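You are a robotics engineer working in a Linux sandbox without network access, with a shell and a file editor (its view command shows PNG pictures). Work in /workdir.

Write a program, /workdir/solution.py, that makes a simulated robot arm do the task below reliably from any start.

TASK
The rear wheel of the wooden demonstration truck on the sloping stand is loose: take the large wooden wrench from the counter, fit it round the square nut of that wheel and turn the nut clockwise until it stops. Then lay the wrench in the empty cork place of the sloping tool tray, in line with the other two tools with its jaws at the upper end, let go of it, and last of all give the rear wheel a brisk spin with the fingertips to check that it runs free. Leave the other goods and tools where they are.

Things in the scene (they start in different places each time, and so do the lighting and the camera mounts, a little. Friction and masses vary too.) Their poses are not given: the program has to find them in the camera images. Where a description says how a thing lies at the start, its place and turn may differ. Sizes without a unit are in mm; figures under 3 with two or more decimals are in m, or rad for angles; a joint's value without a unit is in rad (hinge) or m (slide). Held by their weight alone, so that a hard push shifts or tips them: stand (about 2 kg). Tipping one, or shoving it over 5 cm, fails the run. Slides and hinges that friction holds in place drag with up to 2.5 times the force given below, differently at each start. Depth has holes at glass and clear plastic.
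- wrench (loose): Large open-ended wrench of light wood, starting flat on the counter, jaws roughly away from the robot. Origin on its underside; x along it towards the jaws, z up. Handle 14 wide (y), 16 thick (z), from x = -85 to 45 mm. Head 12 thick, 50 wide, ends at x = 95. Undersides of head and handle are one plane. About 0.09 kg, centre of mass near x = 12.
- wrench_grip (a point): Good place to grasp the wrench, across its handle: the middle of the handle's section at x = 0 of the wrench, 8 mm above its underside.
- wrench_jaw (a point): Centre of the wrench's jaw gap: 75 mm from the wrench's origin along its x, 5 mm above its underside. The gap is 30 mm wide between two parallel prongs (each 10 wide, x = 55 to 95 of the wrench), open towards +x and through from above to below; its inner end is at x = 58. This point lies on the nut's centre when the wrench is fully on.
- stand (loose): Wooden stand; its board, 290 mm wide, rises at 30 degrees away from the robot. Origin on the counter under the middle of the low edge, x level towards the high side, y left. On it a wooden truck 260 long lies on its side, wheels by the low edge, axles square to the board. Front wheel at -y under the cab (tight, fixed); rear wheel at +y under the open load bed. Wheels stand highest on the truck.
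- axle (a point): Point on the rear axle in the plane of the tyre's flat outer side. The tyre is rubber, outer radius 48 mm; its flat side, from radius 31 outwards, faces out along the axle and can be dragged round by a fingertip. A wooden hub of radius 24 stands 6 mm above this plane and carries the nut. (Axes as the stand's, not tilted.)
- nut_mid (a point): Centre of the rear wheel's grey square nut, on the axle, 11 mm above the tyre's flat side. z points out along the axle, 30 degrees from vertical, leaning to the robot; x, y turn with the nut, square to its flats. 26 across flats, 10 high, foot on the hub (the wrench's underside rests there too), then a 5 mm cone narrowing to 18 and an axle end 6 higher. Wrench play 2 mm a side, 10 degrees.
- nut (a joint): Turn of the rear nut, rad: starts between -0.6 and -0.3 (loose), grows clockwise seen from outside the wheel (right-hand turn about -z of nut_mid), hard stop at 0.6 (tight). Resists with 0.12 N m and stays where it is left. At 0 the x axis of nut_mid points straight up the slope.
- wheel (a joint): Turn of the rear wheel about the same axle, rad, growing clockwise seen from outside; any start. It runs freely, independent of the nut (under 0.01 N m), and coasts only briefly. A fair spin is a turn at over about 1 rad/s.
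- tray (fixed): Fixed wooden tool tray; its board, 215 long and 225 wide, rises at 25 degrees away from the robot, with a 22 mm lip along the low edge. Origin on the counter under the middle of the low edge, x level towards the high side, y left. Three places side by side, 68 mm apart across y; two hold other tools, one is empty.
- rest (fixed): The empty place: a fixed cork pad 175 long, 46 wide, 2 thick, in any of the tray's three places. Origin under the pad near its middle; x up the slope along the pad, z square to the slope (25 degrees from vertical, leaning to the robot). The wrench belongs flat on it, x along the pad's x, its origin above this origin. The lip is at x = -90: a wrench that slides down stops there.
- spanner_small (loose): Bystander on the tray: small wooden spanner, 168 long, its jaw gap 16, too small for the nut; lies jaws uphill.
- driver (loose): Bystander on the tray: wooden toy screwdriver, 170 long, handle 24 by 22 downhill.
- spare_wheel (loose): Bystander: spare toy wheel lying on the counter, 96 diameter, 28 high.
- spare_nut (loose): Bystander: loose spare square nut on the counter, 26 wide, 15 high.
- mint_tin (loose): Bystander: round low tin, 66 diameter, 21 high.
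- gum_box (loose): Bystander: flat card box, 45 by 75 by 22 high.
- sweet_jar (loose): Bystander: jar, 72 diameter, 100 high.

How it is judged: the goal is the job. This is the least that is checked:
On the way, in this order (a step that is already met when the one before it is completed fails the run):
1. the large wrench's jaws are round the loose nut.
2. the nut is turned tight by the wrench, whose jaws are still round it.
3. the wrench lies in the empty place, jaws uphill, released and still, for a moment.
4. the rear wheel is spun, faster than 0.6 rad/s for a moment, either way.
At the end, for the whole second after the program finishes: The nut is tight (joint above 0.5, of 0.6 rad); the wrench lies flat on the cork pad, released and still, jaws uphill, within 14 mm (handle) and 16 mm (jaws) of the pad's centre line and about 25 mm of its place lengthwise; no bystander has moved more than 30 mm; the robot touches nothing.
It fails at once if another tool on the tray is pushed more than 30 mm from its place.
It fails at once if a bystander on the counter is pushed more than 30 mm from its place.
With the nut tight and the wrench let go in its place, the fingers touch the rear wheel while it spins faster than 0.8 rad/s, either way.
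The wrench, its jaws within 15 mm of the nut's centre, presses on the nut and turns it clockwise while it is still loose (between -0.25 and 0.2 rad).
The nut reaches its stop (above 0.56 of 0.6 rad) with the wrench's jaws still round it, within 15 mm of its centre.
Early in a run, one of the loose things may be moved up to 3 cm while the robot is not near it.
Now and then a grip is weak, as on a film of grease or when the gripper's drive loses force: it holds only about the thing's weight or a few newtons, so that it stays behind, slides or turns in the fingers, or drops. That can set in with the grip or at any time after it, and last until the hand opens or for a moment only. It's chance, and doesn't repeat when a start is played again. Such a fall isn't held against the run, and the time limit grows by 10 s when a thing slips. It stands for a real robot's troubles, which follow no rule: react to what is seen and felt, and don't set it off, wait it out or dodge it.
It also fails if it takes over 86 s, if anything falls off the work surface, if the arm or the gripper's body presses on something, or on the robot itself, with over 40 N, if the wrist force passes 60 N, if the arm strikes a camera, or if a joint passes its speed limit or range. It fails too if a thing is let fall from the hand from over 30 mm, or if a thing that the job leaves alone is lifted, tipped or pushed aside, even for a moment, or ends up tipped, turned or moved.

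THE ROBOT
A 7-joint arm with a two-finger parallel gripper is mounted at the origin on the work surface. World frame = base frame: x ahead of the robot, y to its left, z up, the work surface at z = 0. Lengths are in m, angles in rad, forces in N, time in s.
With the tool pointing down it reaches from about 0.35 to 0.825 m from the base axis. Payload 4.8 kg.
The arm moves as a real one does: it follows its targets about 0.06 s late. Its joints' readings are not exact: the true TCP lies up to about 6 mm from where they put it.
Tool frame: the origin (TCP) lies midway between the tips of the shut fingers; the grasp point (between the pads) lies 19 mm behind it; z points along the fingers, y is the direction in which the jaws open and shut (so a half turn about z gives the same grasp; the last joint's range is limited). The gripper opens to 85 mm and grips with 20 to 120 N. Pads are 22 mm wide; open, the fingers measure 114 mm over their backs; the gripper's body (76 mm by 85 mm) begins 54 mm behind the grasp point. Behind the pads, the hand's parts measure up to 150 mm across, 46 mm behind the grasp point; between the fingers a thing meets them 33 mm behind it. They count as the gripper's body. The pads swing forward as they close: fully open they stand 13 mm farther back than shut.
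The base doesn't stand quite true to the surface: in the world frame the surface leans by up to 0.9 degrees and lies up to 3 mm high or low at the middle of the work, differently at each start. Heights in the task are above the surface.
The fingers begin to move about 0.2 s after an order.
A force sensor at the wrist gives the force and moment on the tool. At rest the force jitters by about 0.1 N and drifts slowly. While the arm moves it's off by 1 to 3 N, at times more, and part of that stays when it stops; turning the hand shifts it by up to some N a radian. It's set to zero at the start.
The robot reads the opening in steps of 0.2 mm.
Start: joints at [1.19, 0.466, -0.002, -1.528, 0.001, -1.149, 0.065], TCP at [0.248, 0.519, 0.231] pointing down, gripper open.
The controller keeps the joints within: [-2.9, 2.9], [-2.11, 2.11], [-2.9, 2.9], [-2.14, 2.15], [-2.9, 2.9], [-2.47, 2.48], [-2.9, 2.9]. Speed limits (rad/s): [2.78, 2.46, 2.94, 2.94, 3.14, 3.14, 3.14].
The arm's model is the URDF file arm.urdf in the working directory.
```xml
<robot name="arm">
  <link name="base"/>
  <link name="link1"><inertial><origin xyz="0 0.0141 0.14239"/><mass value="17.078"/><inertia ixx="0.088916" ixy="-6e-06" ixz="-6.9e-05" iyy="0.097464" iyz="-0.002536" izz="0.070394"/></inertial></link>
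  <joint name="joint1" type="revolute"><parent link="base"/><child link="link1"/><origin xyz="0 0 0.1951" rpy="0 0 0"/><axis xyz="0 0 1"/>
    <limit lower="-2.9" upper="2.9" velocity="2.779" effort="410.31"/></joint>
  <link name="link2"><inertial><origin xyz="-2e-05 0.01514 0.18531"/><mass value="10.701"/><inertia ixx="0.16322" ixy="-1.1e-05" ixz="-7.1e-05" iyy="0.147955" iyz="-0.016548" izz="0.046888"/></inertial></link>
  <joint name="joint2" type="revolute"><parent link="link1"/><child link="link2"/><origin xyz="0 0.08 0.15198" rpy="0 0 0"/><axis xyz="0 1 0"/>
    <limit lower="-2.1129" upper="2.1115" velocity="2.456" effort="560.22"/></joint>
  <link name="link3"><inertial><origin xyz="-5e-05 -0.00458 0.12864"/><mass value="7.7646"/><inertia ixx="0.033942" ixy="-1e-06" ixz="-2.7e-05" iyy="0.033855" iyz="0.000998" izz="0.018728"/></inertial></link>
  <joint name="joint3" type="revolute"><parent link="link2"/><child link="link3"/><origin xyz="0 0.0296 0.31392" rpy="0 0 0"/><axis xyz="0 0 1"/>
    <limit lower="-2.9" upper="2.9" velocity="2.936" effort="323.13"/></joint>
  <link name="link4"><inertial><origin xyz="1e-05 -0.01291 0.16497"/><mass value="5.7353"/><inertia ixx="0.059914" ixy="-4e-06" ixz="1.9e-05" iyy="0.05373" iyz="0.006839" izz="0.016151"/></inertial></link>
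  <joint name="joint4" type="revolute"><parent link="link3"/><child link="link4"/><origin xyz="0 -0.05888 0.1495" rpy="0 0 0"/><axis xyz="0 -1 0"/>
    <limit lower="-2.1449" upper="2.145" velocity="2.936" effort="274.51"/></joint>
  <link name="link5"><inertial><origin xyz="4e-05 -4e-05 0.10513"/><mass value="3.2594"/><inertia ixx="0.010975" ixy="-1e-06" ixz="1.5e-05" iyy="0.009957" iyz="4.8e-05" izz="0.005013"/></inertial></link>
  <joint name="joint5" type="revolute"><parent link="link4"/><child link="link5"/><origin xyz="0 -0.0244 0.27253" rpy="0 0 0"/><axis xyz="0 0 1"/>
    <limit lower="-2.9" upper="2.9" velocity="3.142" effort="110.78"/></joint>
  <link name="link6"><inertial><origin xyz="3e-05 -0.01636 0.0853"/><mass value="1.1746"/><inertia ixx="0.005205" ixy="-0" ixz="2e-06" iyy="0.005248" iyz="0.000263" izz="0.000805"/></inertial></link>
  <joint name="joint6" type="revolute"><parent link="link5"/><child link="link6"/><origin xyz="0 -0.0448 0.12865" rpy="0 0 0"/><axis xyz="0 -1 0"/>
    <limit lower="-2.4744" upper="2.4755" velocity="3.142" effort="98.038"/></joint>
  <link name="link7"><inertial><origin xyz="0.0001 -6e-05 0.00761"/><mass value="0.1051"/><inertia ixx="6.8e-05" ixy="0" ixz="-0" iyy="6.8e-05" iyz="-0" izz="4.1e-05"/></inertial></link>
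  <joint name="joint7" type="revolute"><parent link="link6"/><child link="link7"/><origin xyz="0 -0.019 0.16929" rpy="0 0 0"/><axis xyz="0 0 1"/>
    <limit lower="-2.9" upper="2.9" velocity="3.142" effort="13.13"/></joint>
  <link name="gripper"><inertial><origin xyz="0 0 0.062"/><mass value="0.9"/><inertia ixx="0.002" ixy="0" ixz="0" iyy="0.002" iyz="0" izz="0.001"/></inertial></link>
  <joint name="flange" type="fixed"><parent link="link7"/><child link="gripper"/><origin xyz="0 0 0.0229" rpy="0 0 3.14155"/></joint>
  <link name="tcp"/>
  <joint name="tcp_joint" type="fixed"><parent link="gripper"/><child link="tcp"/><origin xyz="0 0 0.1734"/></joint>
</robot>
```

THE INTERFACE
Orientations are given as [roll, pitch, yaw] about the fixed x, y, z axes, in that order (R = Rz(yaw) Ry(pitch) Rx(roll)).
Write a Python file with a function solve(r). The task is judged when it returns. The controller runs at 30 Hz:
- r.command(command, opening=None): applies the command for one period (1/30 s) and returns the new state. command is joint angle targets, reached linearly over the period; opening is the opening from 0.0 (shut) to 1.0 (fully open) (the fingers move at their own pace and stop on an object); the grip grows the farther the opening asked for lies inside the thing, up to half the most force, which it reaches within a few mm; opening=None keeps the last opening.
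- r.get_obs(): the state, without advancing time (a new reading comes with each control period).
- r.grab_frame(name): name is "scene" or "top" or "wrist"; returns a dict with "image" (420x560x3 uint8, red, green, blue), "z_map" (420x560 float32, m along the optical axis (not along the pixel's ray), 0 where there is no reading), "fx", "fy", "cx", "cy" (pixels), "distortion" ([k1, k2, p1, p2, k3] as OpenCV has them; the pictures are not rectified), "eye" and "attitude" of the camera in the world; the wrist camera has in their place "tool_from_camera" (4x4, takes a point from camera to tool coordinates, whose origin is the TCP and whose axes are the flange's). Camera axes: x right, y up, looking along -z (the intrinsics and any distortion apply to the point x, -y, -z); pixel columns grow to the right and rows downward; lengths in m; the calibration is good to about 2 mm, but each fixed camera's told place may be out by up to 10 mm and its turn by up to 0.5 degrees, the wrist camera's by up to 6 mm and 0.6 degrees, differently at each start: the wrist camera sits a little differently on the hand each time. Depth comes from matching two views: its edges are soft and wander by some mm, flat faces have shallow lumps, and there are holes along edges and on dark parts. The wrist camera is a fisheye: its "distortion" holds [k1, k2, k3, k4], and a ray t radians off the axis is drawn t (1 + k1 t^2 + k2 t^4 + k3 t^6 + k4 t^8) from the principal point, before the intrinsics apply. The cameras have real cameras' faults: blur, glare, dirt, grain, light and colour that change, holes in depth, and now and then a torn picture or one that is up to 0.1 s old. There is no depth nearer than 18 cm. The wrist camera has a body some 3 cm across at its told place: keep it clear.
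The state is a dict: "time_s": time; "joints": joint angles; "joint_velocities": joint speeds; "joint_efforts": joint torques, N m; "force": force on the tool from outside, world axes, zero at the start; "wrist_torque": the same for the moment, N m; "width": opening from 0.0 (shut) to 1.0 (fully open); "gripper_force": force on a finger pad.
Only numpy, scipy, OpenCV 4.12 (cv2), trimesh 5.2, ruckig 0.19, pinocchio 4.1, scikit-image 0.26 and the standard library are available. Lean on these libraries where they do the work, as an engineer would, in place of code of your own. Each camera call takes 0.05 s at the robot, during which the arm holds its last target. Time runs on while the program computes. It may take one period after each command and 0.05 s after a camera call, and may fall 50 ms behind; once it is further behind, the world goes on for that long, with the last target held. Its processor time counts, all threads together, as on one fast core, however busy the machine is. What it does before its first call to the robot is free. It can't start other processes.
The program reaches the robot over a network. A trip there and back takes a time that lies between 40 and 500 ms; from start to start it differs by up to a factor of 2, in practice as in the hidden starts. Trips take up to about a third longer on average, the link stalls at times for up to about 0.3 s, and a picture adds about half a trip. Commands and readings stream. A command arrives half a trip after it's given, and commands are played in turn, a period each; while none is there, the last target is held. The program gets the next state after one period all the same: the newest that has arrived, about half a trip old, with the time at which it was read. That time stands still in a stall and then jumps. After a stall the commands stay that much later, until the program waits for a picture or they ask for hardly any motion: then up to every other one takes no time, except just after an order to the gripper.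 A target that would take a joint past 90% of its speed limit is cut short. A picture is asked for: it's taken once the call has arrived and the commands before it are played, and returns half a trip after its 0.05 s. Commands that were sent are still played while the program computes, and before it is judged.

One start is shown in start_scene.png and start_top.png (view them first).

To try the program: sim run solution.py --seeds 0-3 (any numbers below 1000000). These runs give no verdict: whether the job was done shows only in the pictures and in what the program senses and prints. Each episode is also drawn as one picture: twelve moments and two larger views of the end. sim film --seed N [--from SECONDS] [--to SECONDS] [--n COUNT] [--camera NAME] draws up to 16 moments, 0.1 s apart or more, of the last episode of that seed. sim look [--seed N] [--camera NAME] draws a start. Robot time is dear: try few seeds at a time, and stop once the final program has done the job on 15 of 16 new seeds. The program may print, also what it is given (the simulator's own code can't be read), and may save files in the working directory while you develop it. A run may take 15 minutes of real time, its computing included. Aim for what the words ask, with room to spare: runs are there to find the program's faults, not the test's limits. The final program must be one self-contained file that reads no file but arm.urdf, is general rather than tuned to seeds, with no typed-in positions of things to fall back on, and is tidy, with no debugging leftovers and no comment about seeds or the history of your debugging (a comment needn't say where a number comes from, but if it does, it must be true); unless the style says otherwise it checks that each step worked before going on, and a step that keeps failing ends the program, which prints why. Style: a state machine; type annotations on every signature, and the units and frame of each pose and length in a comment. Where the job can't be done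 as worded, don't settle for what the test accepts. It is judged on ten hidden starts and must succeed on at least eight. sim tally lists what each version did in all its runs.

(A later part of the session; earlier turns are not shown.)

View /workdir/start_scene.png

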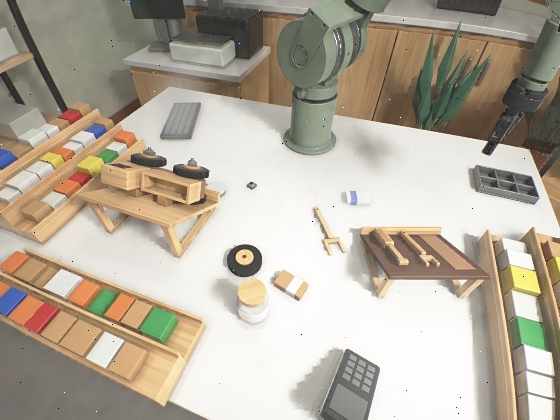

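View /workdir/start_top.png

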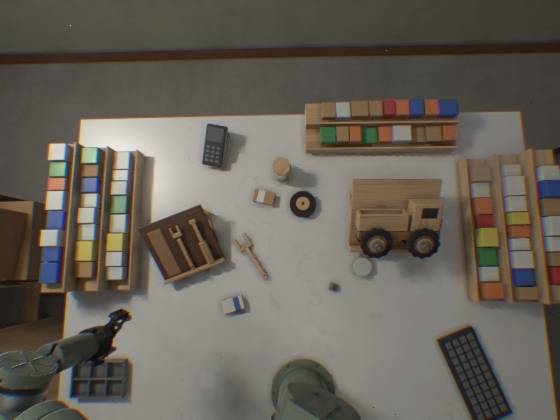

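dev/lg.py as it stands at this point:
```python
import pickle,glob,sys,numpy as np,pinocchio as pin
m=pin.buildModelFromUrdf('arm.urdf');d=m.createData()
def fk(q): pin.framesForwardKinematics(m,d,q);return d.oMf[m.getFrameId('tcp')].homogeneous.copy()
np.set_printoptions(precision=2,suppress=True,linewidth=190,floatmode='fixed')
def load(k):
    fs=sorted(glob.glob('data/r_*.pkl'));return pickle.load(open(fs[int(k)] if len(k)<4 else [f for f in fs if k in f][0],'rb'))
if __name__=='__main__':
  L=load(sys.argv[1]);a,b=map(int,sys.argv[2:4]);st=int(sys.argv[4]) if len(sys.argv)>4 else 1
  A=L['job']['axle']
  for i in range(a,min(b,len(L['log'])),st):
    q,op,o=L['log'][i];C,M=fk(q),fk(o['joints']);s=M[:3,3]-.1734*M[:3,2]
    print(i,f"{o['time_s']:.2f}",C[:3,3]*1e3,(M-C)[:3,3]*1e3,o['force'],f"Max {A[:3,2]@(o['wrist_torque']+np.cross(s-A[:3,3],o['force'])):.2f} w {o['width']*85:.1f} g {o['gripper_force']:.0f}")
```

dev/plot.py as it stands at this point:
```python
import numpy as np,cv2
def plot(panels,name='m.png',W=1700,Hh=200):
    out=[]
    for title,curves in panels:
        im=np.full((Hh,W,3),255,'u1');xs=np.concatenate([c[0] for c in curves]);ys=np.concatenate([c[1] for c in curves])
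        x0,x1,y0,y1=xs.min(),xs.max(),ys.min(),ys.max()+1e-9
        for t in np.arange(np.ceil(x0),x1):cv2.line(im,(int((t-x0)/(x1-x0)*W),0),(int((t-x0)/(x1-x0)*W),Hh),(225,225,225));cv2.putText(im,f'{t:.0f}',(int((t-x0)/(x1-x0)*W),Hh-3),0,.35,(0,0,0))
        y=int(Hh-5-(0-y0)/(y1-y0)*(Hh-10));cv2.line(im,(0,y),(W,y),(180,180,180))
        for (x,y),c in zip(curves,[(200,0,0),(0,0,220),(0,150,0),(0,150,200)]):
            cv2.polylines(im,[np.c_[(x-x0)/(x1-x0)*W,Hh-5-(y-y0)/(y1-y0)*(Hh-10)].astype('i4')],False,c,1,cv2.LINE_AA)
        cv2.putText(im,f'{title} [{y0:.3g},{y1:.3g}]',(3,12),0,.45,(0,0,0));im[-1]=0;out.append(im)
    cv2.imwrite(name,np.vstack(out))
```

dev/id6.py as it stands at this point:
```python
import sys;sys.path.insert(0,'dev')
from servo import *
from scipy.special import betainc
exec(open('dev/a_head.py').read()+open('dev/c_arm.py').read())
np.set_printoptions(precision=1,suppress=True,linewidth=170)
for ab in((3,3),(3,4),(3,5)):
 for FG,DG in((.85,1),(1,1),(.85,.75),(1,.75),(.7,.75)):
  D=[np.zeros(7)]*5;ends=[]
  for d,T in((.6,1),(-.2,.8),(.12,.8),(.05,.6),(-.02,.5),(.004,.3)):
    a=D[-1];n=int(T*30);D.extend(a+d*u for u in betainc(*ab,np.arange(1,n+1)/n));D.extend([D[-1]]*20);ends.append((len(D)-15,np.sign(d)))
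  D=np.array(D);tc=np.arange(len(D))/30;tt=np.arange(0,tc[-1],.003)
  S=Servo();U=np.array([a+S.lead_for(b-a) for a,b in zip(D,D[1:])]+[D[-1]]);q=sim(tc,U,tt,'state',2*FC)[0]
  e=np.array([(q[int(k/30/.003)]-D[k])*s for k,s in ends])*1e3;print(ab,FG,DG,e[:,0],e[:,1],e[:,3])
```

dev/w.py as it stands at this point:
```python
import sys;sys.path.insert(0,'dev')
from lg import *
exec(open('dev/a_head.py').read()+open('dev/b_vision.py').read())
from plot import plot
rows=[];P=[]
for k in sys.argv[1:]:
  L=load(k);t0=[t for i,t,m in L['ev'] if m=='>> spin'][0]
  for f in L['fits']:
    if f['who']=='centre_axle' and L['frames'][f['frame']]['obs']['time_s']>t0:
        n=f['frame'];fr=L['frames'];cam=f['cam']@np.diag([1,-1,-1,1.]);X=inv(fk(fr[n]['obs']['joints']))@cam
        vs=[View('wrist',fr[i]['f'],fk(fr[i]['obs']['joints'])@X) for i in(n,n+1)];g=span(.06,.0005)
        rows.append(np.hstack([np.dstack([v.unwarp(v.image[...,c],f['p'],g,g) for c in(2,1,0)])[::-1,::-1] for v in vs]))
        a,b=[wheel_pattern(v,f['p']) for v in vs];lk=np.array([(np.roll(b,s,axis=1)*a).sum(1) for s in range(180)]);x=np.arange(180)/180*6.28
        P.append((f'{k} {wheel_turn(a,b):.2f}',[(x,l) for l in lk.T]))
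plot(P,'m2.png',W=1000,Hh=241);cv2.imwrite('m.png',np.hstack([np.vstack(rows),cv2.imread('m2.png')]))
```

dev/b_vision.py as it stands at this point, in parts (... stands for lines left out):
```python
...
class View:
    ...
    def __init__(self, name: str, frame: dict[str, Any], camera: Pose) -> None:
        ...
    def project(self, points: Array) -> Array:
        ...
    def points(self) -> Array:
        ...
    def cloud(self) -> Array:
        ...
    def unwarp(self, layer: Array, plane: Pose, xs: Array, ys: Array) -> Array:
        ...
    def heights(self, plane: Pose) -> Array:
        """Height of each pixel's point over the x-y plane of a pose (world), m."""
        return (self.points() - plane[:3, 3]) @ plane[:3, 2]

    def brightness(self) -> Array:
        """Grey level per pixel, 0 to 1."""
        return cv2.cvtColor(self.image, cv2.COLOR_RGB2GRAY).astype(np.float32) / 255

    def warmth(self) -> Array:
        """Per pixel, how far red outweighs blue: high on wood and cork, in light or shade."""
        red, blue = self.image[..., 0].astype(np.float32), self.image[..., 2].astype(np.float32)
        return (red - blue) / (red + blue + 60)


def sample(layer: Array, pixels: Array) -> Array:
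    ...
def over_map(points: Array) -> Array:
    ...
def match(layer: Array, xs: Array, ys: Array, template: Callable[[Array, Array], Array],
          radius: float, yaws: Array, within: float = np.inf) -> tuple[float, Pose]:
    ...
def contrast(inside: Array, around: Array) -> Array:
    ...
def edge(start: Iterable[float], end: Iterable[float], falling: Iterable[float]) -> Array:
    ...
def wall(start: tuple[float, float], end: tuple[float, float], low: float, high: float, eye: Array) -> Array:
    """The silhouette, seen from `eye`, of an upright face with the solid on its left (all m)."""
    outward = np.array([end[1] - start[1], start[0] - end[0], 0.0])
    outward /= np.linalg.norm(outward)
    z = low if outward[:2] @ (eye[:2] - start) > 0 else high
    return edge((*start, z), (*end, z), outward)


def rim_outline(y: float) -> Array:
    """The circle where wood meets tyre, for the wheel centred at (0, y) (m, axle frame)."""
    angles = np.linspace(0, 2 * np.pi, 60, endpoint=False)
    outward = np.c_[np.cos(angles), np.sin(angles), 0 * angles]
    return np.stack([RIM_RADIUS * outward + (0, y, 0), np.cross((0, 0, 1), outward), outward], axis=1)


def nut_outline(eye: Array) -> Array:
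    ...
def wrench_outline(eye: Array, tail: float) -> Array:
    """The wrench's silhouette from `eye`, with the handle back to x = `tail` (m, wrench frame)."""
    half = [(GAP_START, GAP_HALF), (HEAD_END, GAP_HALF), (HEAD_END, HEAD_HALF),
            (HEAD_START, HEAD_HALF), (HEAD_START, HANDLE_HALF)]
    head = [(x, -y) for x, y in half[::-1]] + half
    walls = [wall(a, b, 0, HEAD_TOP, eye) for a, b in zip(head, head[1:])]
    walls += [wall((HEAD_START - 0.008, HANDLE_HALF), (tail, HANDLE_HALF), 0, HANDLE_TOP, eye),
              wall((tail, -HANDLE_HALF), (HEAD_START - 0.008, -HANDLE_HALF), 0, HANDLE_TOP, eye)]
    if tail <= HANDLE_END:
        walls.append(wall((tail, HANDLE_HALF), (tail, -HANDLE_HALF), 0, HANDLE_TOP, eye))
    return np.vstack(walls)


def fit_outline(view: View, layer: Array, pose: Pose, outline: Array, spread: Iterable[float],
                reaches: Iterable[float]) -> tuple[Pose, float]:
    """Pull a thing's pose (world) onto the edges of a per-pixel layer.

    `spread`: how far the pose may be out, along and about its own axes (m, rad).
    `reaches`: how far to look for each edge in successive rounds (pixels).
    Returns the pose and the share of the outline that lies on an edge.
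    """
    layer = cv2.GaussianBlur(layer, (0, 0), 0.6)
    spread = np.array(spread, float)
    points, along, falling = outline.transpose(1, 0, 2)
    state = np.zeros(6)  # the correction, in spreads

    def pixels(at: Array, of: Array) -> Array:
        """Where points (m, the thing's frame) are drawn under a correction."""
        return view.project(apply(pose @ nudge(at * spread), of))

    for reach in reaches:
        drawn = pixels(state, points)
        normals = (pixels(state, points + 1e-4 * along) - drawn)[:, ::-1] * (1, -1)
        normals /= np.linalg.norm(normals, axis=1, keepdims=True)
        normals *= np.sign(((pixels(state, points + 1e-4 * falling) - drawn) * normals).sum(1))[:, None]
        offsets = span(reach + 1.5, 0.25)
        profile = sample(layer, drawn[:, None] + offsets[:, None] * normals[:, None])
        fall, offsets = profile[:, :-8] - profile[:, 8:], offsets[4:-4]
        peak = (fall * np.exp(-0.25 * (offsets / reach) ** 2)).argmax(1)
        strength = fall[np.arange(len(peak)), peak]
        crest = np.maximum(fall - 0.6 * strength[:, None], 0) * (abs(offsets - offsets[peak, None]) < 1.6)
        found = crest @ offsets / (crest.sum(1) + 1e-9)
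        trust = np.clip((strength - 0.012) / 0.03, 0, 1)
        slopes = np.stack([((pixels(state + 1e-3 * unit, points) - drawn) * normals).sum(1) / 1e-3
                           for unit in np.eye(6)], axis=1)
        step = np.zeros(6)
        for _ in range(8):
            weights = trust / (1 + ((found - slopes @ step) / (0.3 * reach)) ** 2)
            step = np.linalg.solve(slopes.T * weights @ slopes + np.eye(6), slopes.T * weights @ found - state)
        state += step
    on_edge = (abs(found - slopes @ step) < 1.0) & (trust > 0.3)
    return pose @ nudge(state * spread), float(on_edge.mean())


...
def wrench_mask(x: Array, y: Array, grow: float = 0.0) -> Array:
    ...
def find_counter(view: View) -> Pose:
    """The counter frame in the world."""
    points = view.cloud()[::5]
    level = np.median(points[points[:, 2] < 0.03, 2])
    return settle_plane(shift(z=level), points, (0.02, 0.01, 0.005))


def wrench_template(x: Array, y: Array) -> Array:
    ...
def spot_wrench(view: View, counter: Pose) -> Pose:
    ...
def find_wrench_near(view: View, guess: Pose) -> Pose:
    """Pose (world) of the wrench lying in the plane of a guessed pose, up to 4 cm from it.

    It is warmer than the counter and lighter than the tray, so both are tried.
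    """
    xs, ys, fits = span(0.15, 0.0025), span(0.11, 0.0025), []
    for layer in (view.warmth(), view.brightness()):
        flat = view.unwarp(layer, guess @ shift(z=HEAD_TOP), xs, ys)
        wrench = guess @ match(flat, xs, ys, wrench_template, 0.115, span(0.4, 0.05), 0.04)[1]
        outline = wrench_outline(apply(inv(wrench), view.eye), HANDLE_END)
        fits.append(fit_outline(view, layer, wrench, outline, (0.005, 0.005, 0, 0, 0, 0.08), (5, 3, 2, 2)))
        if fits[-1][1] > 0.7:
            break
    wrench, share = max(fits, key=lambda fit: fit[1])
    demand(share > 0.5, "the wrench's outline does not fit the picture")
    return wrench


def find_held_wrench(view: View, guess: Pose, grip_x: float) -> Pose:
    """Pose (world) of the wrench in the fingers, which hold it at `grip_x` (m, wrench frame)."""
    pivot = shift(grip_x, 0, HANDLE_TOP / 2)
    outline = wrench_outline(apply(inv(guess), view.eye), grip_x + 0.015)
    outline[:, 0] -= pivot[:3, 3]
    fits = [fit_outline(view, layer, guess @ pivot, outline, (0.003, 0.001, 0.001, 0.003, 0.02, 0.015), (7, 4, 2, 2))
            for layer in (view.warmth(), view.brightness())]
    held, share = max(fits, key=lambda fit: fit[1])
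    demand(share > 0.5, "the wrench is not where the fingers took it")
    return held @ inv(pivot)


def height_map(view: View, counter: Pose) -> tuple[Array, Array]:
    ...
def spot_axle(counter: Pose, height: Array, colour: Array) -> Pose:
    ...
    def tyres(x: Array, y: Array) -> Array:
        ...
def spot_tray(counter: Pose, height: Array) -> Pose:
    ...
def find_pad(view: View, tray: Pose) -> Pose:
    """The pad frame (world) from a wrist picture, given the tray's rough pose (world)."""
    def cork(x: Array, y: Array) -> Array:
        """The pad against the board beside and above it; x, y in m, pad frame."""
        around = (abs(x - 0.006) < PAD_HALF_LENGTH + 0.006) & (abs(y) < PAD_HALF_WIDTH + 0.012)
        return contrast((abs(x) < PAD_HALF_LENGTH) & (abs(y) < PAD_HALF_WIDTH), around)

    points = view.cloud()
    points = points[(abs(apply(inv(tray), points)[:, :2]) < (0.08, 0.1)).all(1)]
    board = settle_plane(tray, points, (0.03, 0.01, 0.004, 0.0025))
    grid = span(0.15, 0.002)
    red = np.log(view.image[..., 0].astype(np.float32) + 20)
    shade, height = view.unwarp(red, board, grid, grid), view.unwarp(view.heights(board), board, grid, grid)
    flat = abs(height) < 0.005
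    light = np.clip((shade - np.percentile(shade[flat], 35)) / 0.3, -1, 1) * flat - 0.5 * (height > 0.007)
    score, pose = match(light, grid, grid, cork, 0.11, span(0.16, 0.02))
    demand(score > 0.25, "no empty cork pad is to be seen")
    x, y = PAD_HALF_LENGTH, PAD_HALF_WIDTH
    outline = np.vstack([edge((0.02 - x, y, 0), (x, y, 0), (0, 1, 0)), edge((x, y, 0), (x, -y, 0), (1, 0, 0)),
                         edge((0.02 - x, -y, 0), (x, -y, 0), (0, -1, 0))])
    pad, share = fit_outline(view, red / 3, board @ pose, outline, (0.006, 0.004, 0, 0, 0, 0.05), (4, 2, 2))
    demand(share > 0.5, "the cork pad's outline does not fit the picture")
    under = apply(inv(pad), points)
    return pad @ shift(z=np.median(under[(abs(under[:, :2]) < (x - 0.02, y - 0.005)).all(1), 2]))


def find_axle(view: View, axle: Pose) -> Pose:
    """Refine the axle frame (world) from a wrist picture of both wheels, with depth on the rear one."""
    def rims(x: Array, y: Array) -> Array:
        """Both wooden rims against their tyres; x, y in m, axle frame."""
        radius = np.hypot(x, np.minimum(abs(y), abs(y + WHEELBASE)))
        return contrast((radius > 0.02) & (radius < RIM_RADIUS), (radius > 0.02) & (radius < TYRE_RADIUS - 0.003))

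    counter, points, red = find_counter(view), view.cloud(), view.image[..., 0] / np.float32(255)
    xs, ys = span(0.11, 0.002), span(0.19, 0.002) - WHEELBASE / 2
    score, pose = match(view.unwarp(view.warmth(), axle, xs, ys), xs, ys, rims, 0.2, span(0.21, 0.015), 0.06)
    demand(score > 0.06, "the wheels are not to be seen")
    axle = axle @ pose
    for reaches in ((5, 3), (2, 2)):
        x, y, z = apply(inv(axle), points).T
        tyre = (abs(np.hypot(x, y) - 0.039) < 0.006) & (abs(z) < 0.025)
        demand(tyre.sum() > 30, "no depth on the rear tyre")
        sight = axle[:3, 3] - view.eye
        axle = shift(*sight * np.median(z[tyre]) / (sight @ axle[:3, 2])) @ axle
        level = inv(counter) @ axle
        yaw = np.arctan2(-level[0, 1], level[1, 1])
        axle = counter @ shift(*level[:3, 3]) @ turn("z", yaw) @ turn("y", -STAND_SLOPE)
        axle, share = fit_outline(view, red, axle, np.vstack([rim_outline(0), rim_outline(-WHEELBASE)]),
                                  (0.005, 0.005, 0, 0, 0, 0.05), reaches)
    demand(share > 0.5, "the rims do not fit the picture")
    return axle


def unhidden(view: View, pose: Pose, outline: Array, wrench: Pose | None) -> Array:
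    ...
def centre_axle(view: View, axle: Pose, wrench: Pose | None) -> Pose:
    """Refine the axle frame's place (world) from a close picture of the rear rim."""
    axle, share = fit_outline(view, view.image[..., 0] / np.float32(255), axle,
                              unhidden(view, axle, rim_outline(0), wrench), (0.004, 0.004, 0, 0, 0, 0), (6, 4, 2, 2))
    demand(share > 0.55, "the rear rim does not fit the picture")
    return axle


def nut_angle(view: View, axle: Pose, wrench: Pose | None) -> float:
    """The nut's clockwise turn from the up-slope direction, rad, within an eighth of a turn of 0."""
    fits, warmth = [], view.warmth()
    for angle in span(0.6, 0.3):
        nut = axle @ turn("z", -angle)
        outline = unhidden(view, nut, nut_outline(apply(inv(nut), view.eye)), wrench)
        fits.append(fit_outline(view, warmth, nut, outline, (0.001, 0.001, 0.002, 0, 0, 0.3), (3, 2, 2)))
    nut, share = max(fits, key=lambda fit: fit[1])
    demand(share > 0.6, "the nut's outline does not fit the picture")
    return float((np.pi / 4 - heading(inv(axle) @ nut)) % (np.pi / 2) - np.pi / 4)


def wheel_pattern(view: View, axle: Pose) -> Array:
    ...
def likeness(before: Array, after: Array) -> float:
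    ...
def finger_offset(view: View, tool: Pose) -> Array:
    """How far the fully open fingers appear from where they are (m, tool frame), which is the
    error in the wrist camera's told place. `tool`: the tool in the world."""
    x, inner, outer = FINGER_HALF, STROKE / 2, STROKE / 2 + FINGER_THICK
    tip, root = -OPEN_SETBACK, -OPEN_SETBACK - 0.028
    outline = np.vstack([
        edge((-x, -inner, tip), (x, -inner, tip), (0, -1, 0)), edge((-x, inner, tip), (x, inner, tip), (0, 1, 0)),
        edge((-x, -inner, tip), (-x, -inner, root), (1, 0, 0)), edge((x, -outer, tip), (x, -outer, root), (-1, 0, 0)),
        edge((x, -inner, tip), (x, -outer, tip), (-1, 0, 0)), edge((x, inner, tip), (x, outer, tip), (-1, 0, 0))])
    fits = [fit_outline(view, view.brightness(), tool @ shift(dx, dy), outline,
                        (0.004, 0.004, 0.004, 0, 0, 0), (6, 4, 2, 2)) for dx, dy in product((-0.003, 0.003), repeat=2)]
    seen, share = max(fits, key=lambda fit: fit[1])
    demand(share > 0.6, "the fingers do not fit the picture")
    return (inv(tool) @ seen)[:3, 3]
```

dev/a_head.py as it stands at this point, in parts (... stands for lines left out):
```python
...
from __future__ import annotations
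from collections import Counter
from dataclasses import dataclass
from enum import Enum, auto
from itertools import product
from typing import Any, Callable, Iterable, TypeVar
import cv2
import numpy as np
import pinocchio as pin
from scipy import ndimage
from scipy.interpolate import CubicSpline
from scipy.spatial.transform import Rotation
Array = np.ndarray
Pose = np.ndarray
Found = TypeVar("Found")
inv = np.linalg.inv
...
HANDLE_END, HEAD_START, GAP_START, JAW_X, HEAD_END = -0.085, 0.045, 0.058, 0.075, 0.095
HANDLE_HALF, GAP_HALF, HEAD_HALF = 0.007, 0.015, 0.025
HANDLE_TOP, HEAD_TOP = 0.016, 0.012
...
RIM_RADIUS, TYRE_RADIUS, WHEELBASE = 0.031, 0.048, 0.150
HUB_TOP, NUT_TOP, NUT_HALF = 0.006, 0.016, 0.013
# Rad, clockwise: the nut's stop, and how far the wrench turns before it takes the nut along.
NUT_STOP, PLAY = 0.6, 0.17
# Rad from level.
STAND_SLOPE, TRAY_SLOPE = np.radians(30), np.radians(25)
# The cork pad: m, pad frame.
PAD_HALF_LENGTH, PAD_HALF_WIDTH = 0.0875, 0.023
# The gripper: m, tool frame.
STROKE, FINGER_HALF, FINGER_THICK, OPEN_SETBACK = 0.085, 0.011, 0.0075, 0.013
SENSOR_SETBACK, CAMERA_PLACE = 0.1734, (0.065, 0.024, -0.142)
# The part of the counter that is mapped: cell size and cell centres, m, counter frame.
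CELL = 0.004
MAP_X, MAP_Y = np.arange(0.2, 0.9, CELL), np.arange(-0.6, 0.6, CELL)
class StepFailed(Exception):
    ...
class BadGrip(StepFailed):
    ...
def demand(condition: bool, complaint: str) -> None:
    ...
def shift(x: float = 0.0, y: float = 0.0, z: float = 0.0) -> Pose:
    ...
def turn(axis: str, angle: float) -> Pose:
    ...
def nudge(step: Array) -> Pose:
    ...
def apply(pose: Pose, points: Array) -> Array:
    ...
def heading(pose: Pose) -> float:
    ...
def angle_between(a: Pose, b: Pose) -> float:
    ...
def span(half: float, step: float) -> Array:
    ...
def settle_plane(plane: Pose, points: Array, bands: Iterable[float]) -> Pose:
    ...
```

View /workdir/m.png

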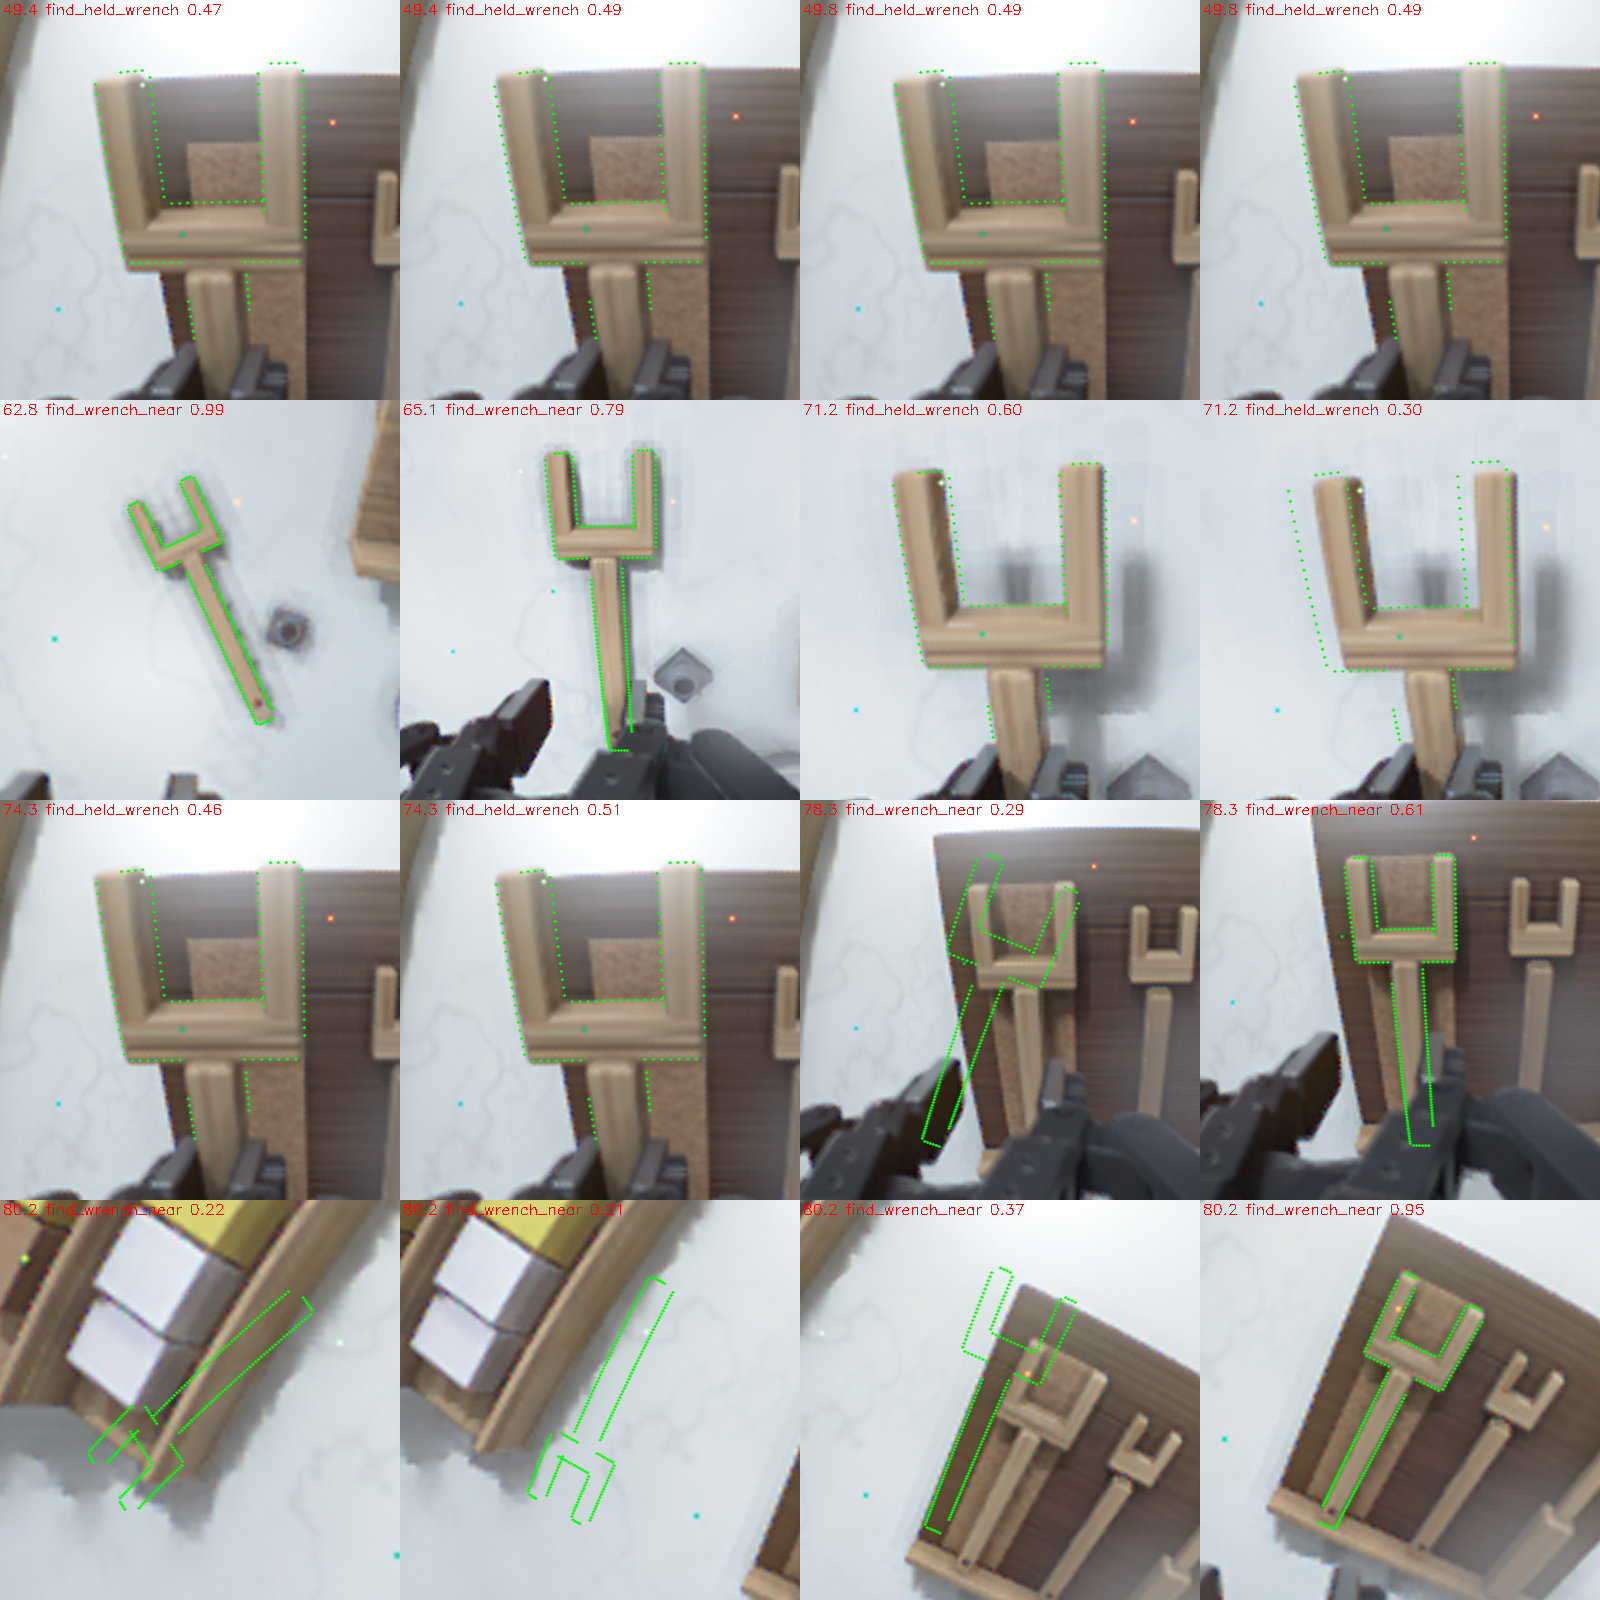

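```bash
cd /workdir; cat > dev/q.py <<'E'
import sys;sys.path.insert(0,'dev')
from lg import *
def six(M):return np.r_[M[:3,3]*1e3,np.degrees(pin.log3(M[:3,:3]))]
for f in sorted(glob.glob('data/r_*.pkl'))[3:]:
    L=pickle.load(open(f,'rb'));P=L['job']['pad'];ts=[t for i,t,m in L['ev'] if m=='>> check_lay']
    print(f[-11:-4],'held',[round(max(a['share'],b['share']),2) for a,b in zip(*[iter([x for x in L['fits'] if x['who']=='find_held_wrench'])]*2)],'pad',[round(x['share'],2) for x in L['fits'] if x['who']=='find_pad'])
    for x in L['fits']:
        if ts and x['who']=='find_wrench_near' and L['frames'][x['frame']]['obs']['time_s']>ts[0] and x['share']>.4:print('    ',round(x['share'],2),six(np.linalg.inv(P)@x['p']))
E
python3 dev/q.py; python3 dev/lg.py 278.1 2136 2170 3;  sim film --seed 15 --from 76 --to 79 --n 9 --camera wrist
```

```text
819.853 held [0.67, 0.61, 0.59, 0.56, 0.83] pad [1.0]
     0.85 [-8.52  0.72  0.00  0.00  0.00 -0.47]
833.347 held [0.71, 0.72, 0.59, 0.67, 0.66, 0.61] pad [1.0]
     0.63 [-8.99 -0.45  0.00 -0.00 -0.00  0.61]
878.831 held [] pad [1.0]
974.092 held [0.86, 0.8, 0.77, 0.75, 0.68] pad [1.0]
     0.84 [-8.14  0.19  0.00 -0.00  0.00 -0.93]
268.847 held [0.83, 0.79, 0.68, 0.7, 0.89, 0.84, 0.89] pad [1.0]
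     0.63 [-7.04  1.57  0.00  0.00  0.00 -1.93]
416.419 held [0.84, 0.78, 0.81, 0.78, 0.86] pad [1.0]
     0.48 [-9.83 -1.09  0.00  0.00 -0.00  0.32]
     0.71 [-9.23 -0.66  0.00  0.00  0.00 -0.42]
416.434 held [0.84, 0.79, 0.77, 0.77, 0.72] pad [1.0]
     0.62 [-6.82 -0.24  0.00  0.00  0.00 -0.87]
421.668 held [0.84, 0.84, 0.72, 0.63, 0.6] pad [1.0]
     0.65 [-7.82 -0.41  0.00 -0.00  0.00 -0.14]
452.391 held [0.73, 0.84, 0.7, 0.75, 0.6] pad [1.0]
     0.44 [-9.23 14.29  0.00  0.00  0.00 -1.18]
     0.6 [-7.19 -1.27  0.00  0.00  0.00 -1.22]
730.552 held [0.8, 0.75, 0.72, 0.62] pad [1.0]
     0.63 [-7.25  2.61  0.00  0.00  0.00 -2.31]
731.416 held [0.83, 0.86, 0.67, 0.83] pad [1.0]
     0.56 [-8.09 -0.45  0.00 -0.00  0.00 -0.61]
     0.77 [-7.84 -0.20  0.00 -0.00  0.00 -0.82]
736.388 held [0.89, 0.8, 0.62, 0.67] pad [1.0]
     0.68 [-7.65  2.64 -0.00 -0.00 -0.00 -2.11]
763.520 held [0.83, 0.85, 0.82, 0.72, 0.84] pad [1.0]
     0.73 [-8.47 -0.87  0.00  0.00  0.00 -0.37]
981.156 held [0.84, 0.8, 0.63, 0.82, 0.83, 0.85, 0.74, 0.59] pad [1.0]
     0.79 [-7.67  0.62  0.00 -0.00 -0.00 -0.82]
278.142 held [0.72, 0.13, 0.12, 0.62, 0.62, 0.64, 0.49, 0.49, 0.6, 0.51] pad [0.75]
     0.61 [-31.54  -0.06   0.00   0.00  -0.00  -0.01]
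     0.95 [-32.66  -1.39   0.00   0.00  -0.00  -0.27]
     0.6 [-30.46   2.39   0.00   0.00  -0.00  -1.68]
2136 76.58 [505.46 369.50  89.18] [-0.29 -0.12  0.30] [-0.98 -0.23 -0.28] Max 0.55 w 12.0 g 62
2139 76.68 [505.60 369.57  88.93] [-0.12 -0.19  0.41] [-0.56 -0.25  0.33] Max 0.21 w 12.0 g 62
2142 76.78 [505.74 369.64  88.68] [-0.20 -0.22  0.54] [-0.52 -0.60  1.06] Max -0.01 w 12.0 g 62
2145 76.88 [505.74 369.64  88.68] [-0.18 -0.25  0.34] [-0.58 -0.46  1.39] Max -0.09 w 12.0 g 62
2148 76.98 [505.74 369.64  88.68] [-0.17 -0.28  0.07] [-0.46 -0.58  1.76] Max -0.26 w 12.0 g 62
2151 77.07 [505.74 369.64  88.68] [-0.17 -0.32 -0.05] [-0.49 -0.44  1.91] Max -0.32 w 12.0 g 62
2154 77.18 [505.74 369.64  88.68] [0.16 0.25 0.09] [ 0.15 -0.15  0.43] Max -0.18 w 24.0 g 0
2157 77.28 [505.68 369.63  88.82] [ 0.29  0.42 -0.04] [ 0.25 -0.28  0.78] Max -0.32 w 31.9 g 0
2160 77.38 [502.84 368.90  95.14] [ 3.15  1.13 -6.35] [-0.21 -0.45  0.36] Max -0.00 w 31.9 g 0
2163 77.47 [494.96 366.89 112.66] [ 11.06   3.38 -23.44] [-0.38 -0.76 -0.59] Max 0.35 w 31.9 g 0
2166 77.58 [485.40 364.45 133.93] [ 18.64   5.26 -37.67] [ 0.19  0.89 -1.30] Max 0.32 w 31.9 g 0
2169 77.68 [479.04 362.82 148.07] [ 16.72   3.74 -34.43] [-1.48 -0.06 -0.55] Max 0.87 w 31.9 g 0
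picture: /workdir/pics/part_0_15.png
```

```bash
cd /workdir; cat > dev/p.py <<'E'
import sys;sys.path.insert(0,'dev')
from lg import *
exec(open('dev/a_head.py').read()+open('dev/b_vision.py').read())
rows=[];from plot import plot;P=[]
for fn in sorted(glob.glob('data/r_*.pkl'))[-6:]:
    L=pickle.load(open(fn,'rb'));f=[x for x in L['fits'] if x['who']=='find_pad'][0];v=View('wrist',L['frames'][f['frame']]['f'],f['cam']@np.diag([1,-1,-1,1.]));g=span(.15,.001)
    pad=L['job']['pad'];h=v.unwarp(v.heights(pad),pad,g,g);c=cv2.applyColorMap(np.clip(np.nan_to_num((h+.01)/.035*255),0,255).astype('u1'),cv2.COLORMAP_TURBO)
    rows.append(np.vstack([np.dstack([v.unwarp(v.image[...,c],pad,g,g) for c in(2,1,0)]).astype('u1')[::-1,::-1],c[::-1,::-1]]))
    Q=apply(inv(pad),v.cloud());Q=Q[(abs(Q[:,1])<.02)&(abs(Q[:,0])<.15)&(Q[:,2]>-.02)];b=np.rint(Q[:,0]/.002);u=np.unique(b);P.append((u*.2,np.array([np.median(Q[b==k,2]) for k in u])))
    print(v.eye,(inv(L['job']['tray'])@pad)[:3,3]*1e3)
plot([('z',P[:3]),('z',P[3:])],'m2.png',W=1806,Hh=250);cv2.imwrite('m.png',np.vstack([np.hstack(rows),cv2.imread('m2.png')]))
E
python3 dev/p.py
```

View /workdir/m.png

```text
[0.60 0.25 0.39] [-8.97 60.64  3.12]
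[0.58 0.19 0.39] [  2.32 -72.48  -2.08]
[0.44 0.37 0.38] [-7.34 60.42  4.52]
[0.46 0.39 0.39] [-16.22  -9.11   1.10]
[0.50 0.28 0.39] [-5.40 52.33 -0.87]
[0.45 0.29 0.38] [17.96 58.17  0.44]
```

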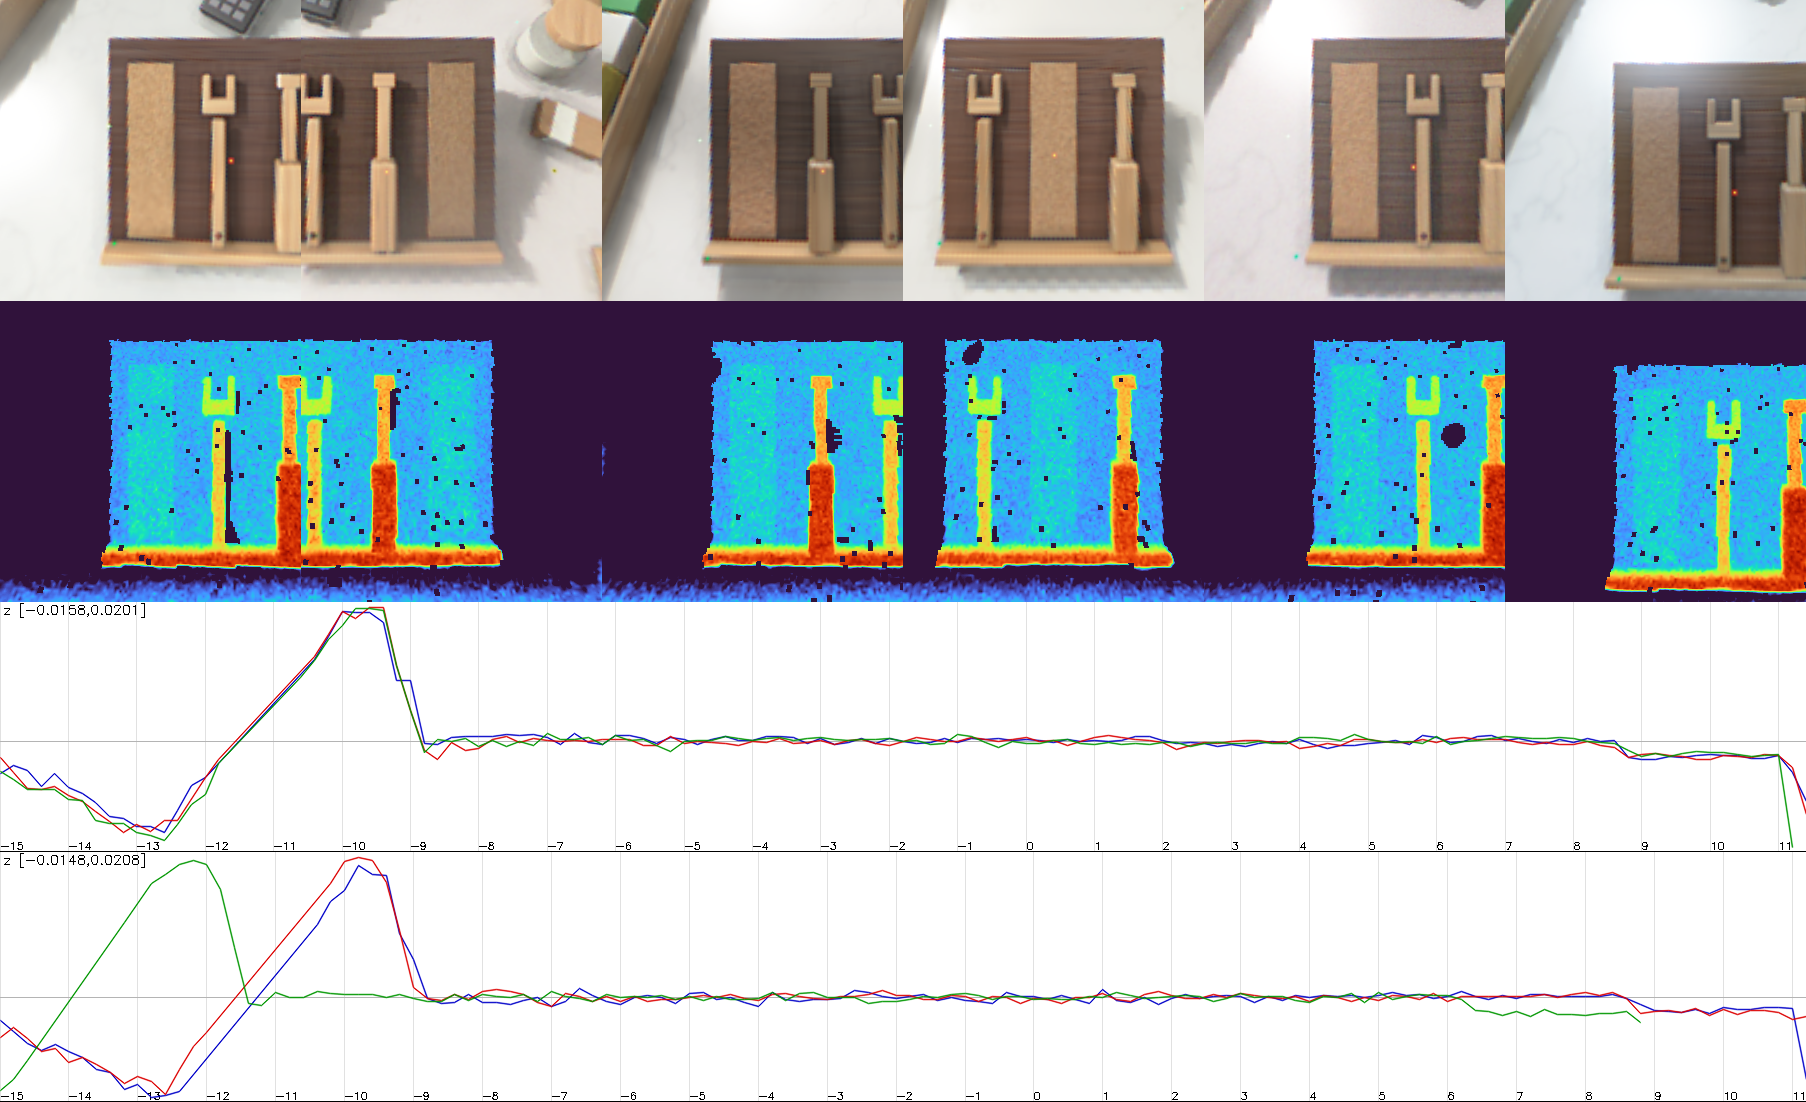

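```bash
cd /workdir; python3 - <<'E'
s=open('dev/b_vision.py').read()
def rep(a,b,n=1):
    global s
    assert a in s,a
    s=s.replace(a,b,n)
def between(a,b,new):
    global s
    i=s.index(a);j=s.index(b,i);s=s[:i]+new+s[j:]
between("def wall(","def rim_outline",'''def wall(start: tuple[float, float], end: tuple[float, float], low: float, high: float, eye: Array,
         rounding: float = 0.0) -> Array:
    """The silhouette, seen from `eye`, of an upright face with the solid on its left, whose upper
    and lower edges are rounded with the radius `rounding` (all m)."""
    outward = np.array([end[1] - start[1], start[0] - end[0], 0.0])
    outward /= np.linalg.norm(outward)
    lean = np.arctan2(outward[:2] @ (eye[:2] - start), eye[2] - high)  # positive if the face is seen
    z = (low + rounding if lean > 0 else high - rounding) - rounding * np.sin(lean)
    inset = rounding * (1 - np.cos(lean)) * outward
    return edge((*start, z) - inset, (*end, z) - inset, outward)


''')
between("    walls = [wall(a, b, 0, HEAD_TOP","def fit_outline",'''    handle = [(HEAD_START - 0.008, HANDLE_HALF), (tail, HANDLE_HALF), (tail, -HANDLE_HALF), (HEAD_START - 0.008, -HANDLE_HALF)]
    return np.vstack([wall(a, b, 0, HEAD_TOP, eye, R1) for a, b in zip(head, head[1:])]
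                     + [wall(a, b, 0, HANDLE_TOP, eye, R2) for a, b in (handle[:2], handle[2:])])


''')
rep("def fit_outline(view: View, layer: Array,","def fit_outline(view: View, layers: list[Array],")
rep("onto the edges of a per-pixel layer.","onto the edges in per-pixel layers; at each sample the layer\n    that falls most steeply counts.")
rep("    layer = cv2.GaussianBlur(layer, (0, 0), 0.6)\n","    stack = np.dstack([cv2.GaussianBlur(layer, (0, 0), 0.6) for layer in layers])\n")
rep("profile = sample(layer, drawn[:, None] + offsets[:, None] * normals[:, None])","profile = np.atleast_3d(sample(stack, drawn[:, None] + offsets[:, None] * normals[:, None]))")
rep("profile[:, :-8] - profile[:, 8:], offsets","(profile[:, :-8] - profile[:, 8:]).max(axis=2), offsets")
rep("fit_outline(view, layer, wrench,","fit_outline(view, [layer], wrench,")
between("    fits = [fit_outline(view, layer, guess @ pivot","    demand(share > 0.5, \"the wrench is not where",'''    held, share = fit_outline(view, [view.warmth(), BW * view.brightness()], guess @ pivot, outline,
                              (0.003, 0.001, 0.001, 0.003, 0.02, 0.015), (6, 4, 2, 2))
''')
rep("fit_outline(view, red, axle","fit_outline(view, [red], axle");rep("fit_outline(view, view.image[..., 0] / np.float32(255), axle","fit_outline(view, [view.redness()], axle")
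rep("view.cloud(), view.image[..., 0] / np.float32(255)","view.cloud(), view.redness()")
rep("fit_outline(view, warmth, nut","fit_outline(view, [warmth], nut");rep("fit_outline(view, view.brightness(), tool","fit_outline(view, [view.brightness()], tool")
rep('''    def warmth(''','''    def redness(self) -> Array:
        """The red channel, 0 to 1, in which wood stands out best from rubber."""
        return self.image[..., 0].astype(np.float32) / 255

    def warmth(''')
between("    x, y = PAD_HALF_LENGTH, PAD_HALF_WIDTH\n","def find_axle",'''    x, y, z = apply(inv(board @ pose), cloud).T
    lip = (abs(x - LIP_X) < 0.045) & (abs(y) < PAD_HALF_WIDTH) & (z > 0.008)
    demand(lip.sum() > 15, "the tray's lip is not to be seen")
    pad = board @ pose @ shift(np.percentile(x[lip], 90) - LIP_X)
    sides = [edge((-0.07, side * PAD_HALF_WIDTH, 0), (0.08, side * PAD_HALF_WIDTH, 0), (0, side, 0)) for side in (-1, 1)]
    pad, share = fit_outline(view, [red / 3], pad, np.vstack(sides), (0, 0.004, 0, 0, 0, 0.05), (4, 2, 2))
    demand(share > 0.7, "the cork pad's sides do not fit the picture")
    x, y, z = apply(inv(pad), cloud).T
    return pad @ shift(z=np.median(z[(abs(x) < 0.07) & (abs(y) < PAD_HALF_WIDTH - 0.005)]))


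''')
rep('''    points = view.cloud()
    points = points[(abs(apply(inv(tray), points)[:, :2]) < (0.08, 0.1)).all(1)]
    board = settle_plane(tray, points, (0.03''','''    cloud = view.cloud()
    middle = cloud[(abs(apply(inv(tray), cloud)[:, :2]) < (0.08, 0.1)).all(1)]
    board = settle_plane(tray, middle, (0.03''')
open('dev/b_vision.py','w').write(s)
s=open('dev/a_head.py').read()
rep("PAD_HALF_LENGTH, PAD_HALF_WIDTH = 0.0875, 0.023","PAD_HALF_LENGTH, PAD_HALF_WIDTH, LIP_X = 0.0875, 0.023, -0.091")
open('dev/a_head.py','w').write(s)
E
cat > dev/t2.py <<'E'
import sys;sys.path.insert(0,'dev')
from lg import *
exec(open('dev/a_head.py').read()+open('dev/b_vision.py').read())
def six(M):return np.r_[M[:3,3]*1e3,np.degrees(pin.log3(M[:3,:3]))]
_f=fit_outline;last=[0]
def fit_outline(*a):
    p,s=_f(*a);last[0]=s;return p,s
def demand(c,m):pass
C=[];R1=R2=0
for fn in sorted(glob.glob('data/r_*.pkl'))[1:]:
    L=pickle.load(open(fn,'rb'));V=lambda f:View('wrist',L['frames'][f['frame']]['f'],f['cam']@np.diag([1,-1,-1,1.]));seen=set()
    for f in L['fits']:
        if f['who']=='find_pad':print(fn[-11:-4],six(inv(L['job']['pad'])@find_pad(V(f),L['job']['tray'])),last[0])
        if f['who']=='find_held_wrench' and f['frame'] not in seen:
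            seen.add(f['frame']);T=fk(L['frames'][f['frame']]['obs']['joints']);C.append((fn,V(f),f['p0']@shift(-.008,0,-.008),T))
for R1,R2,BW in((0,0,.5),(.002,.002,.5),(.003,.003,.5),(.004,.004,.5),(.003,.005,.5),(.003,.003,.25),(.003,.003,1)):
    S=[];G={}
    for fn,v,g,T in C:
        w=find_held_wrench(v,g,.008);S.append(last[0])
        if last[0]>.4:G.setdefault(fn,[]).append(six(inv(w)@T@turn('x',np.pi)))
    print(R1,R2,BW,np.sort(S)[:8],np.median(S),np.median([np.std(g,0) for g in G.values()],0),np.median([np.median(g,0) for g in G.values()],0))
E
python3 dev/t2.py
```

```text
304.018 [ 1.02  0.00  0.00 -0.00 -0.00 -0.03] 1.0
539.512 [ 0.27  0.00  0.01  0.00 -0.00 -0.01] 1.0
819.853 [-0.14  0.00 -0.02  0.00  0.00  0.04] 1.0
833.347 [-1.28 -0.01 -0.00 -0.00 -0.00 -0.00] 1.0
878.831 [ 1.07  0.00  0.00  0.00 -0.00 -0.00] 1.0
974.092 [-0.68  0.02 -0.01  0.00 -0.00 -0.05] 1.0
268.847 [ 0.92  0.00  0.01  0.00 -0.00  0.05] 1.0
416.419 [ 0.04 -0.00 -0.02  0.00  0.00 -0.03] 1.0
416.434 [ 0.18 -0.00  0.00  0.00 -0.00 -0.01] 1.0
421.668 [ 0.97 -0.02 -0.01 -0.00  0.00 -0.06] 1.0
452.391 [ 0.17 -0.02  0.04  0.00  0.00 -0.06] 1.0
730.552 [ 0.41 -0.00  0.01  0.00 -0.00 -0.05] 1.0
731.416 [ 0.66 -0.00  0.00  0.00  0.00 -0.06] 1.0
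736.388 [ 0.45 -0.01  0.01 -0.00  0.00  0.01] 1.0
763.520 [ 0.41  0.01  0.00  0.00  0.00 -0.00] 1.0
981.156 [-0.29 -0.01  0.01 -0.00 -0.00 -0.02] 1.0
278.142 [-24.34  -0.04  -0.01  -0.00   0.00   0.08] 1.0
0 0 0.5 [0.09 0.09 0.59 0.61 0.62 0.65 0.66 0.66] 0.8060344827586207 [0.24 0.13 0.31 0.02 0.30 0.15] [ 8.28  0.25  6.06 -0.01 14.50 -0.33]
0.002 0.002 0.5 [0.09 0.11 0.62 0.63 0.65 0.66 0.66 0.66] 0.8017241379310345 [0.42 0.21 0.32 0.02 0.36 0.11] [ 7.64  0.16  5.54 -0.00 14.94 -0.20]
0.003 0.003 0.5 [0.08 0.11 0.54 0.56 0.59 0.65 0.65 0.66] 0.7758620689655172 [0.63 0.20 0.30 0.02 0.36 0.11] [ 7.25  0.01  5.37 -0.01 15.12 -0.15]
0.004 0.004 0.5 [0.09 0.12 0.53 0.55 0.57 0.58 0.60 0.60] 0.7327586206896551 [0.64 0.22 0.36 0.03 0.34 0.13] [ 7.09 -0.09  5.23 -0.01 15.24 -0.14]
0.003 0.005 0.5 [0.09 0.11 0.55 0.56 0.59 0.64 0.64 0.66] 0.7758620689655172 [0.61 0.22 0.32 0.03 0.37 0.13] [ 7.25 -0.09  5.25 -0.02 15.05 -0.06]
0.003 0.003 0.25 [0.10 0.11 0.50 0.56 0.60 0.61 0.63 0.63] 0.7413793103448276 [0.52 0.19 0.32 0.03 0.38 0.12] [ 7.23  0.06  5.24 -0.01 15.17 -0.14]
0.003 0.003 1 [0.09 0.14 0.53 0.58 0.59 0.60 0.61 0.63] 0.7586206896551724 [0.68 0.21 0.41 0.03 0.37 0.13] [ 8.03 -0.12  5.49 -0.01 14.93 -0.15]
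```

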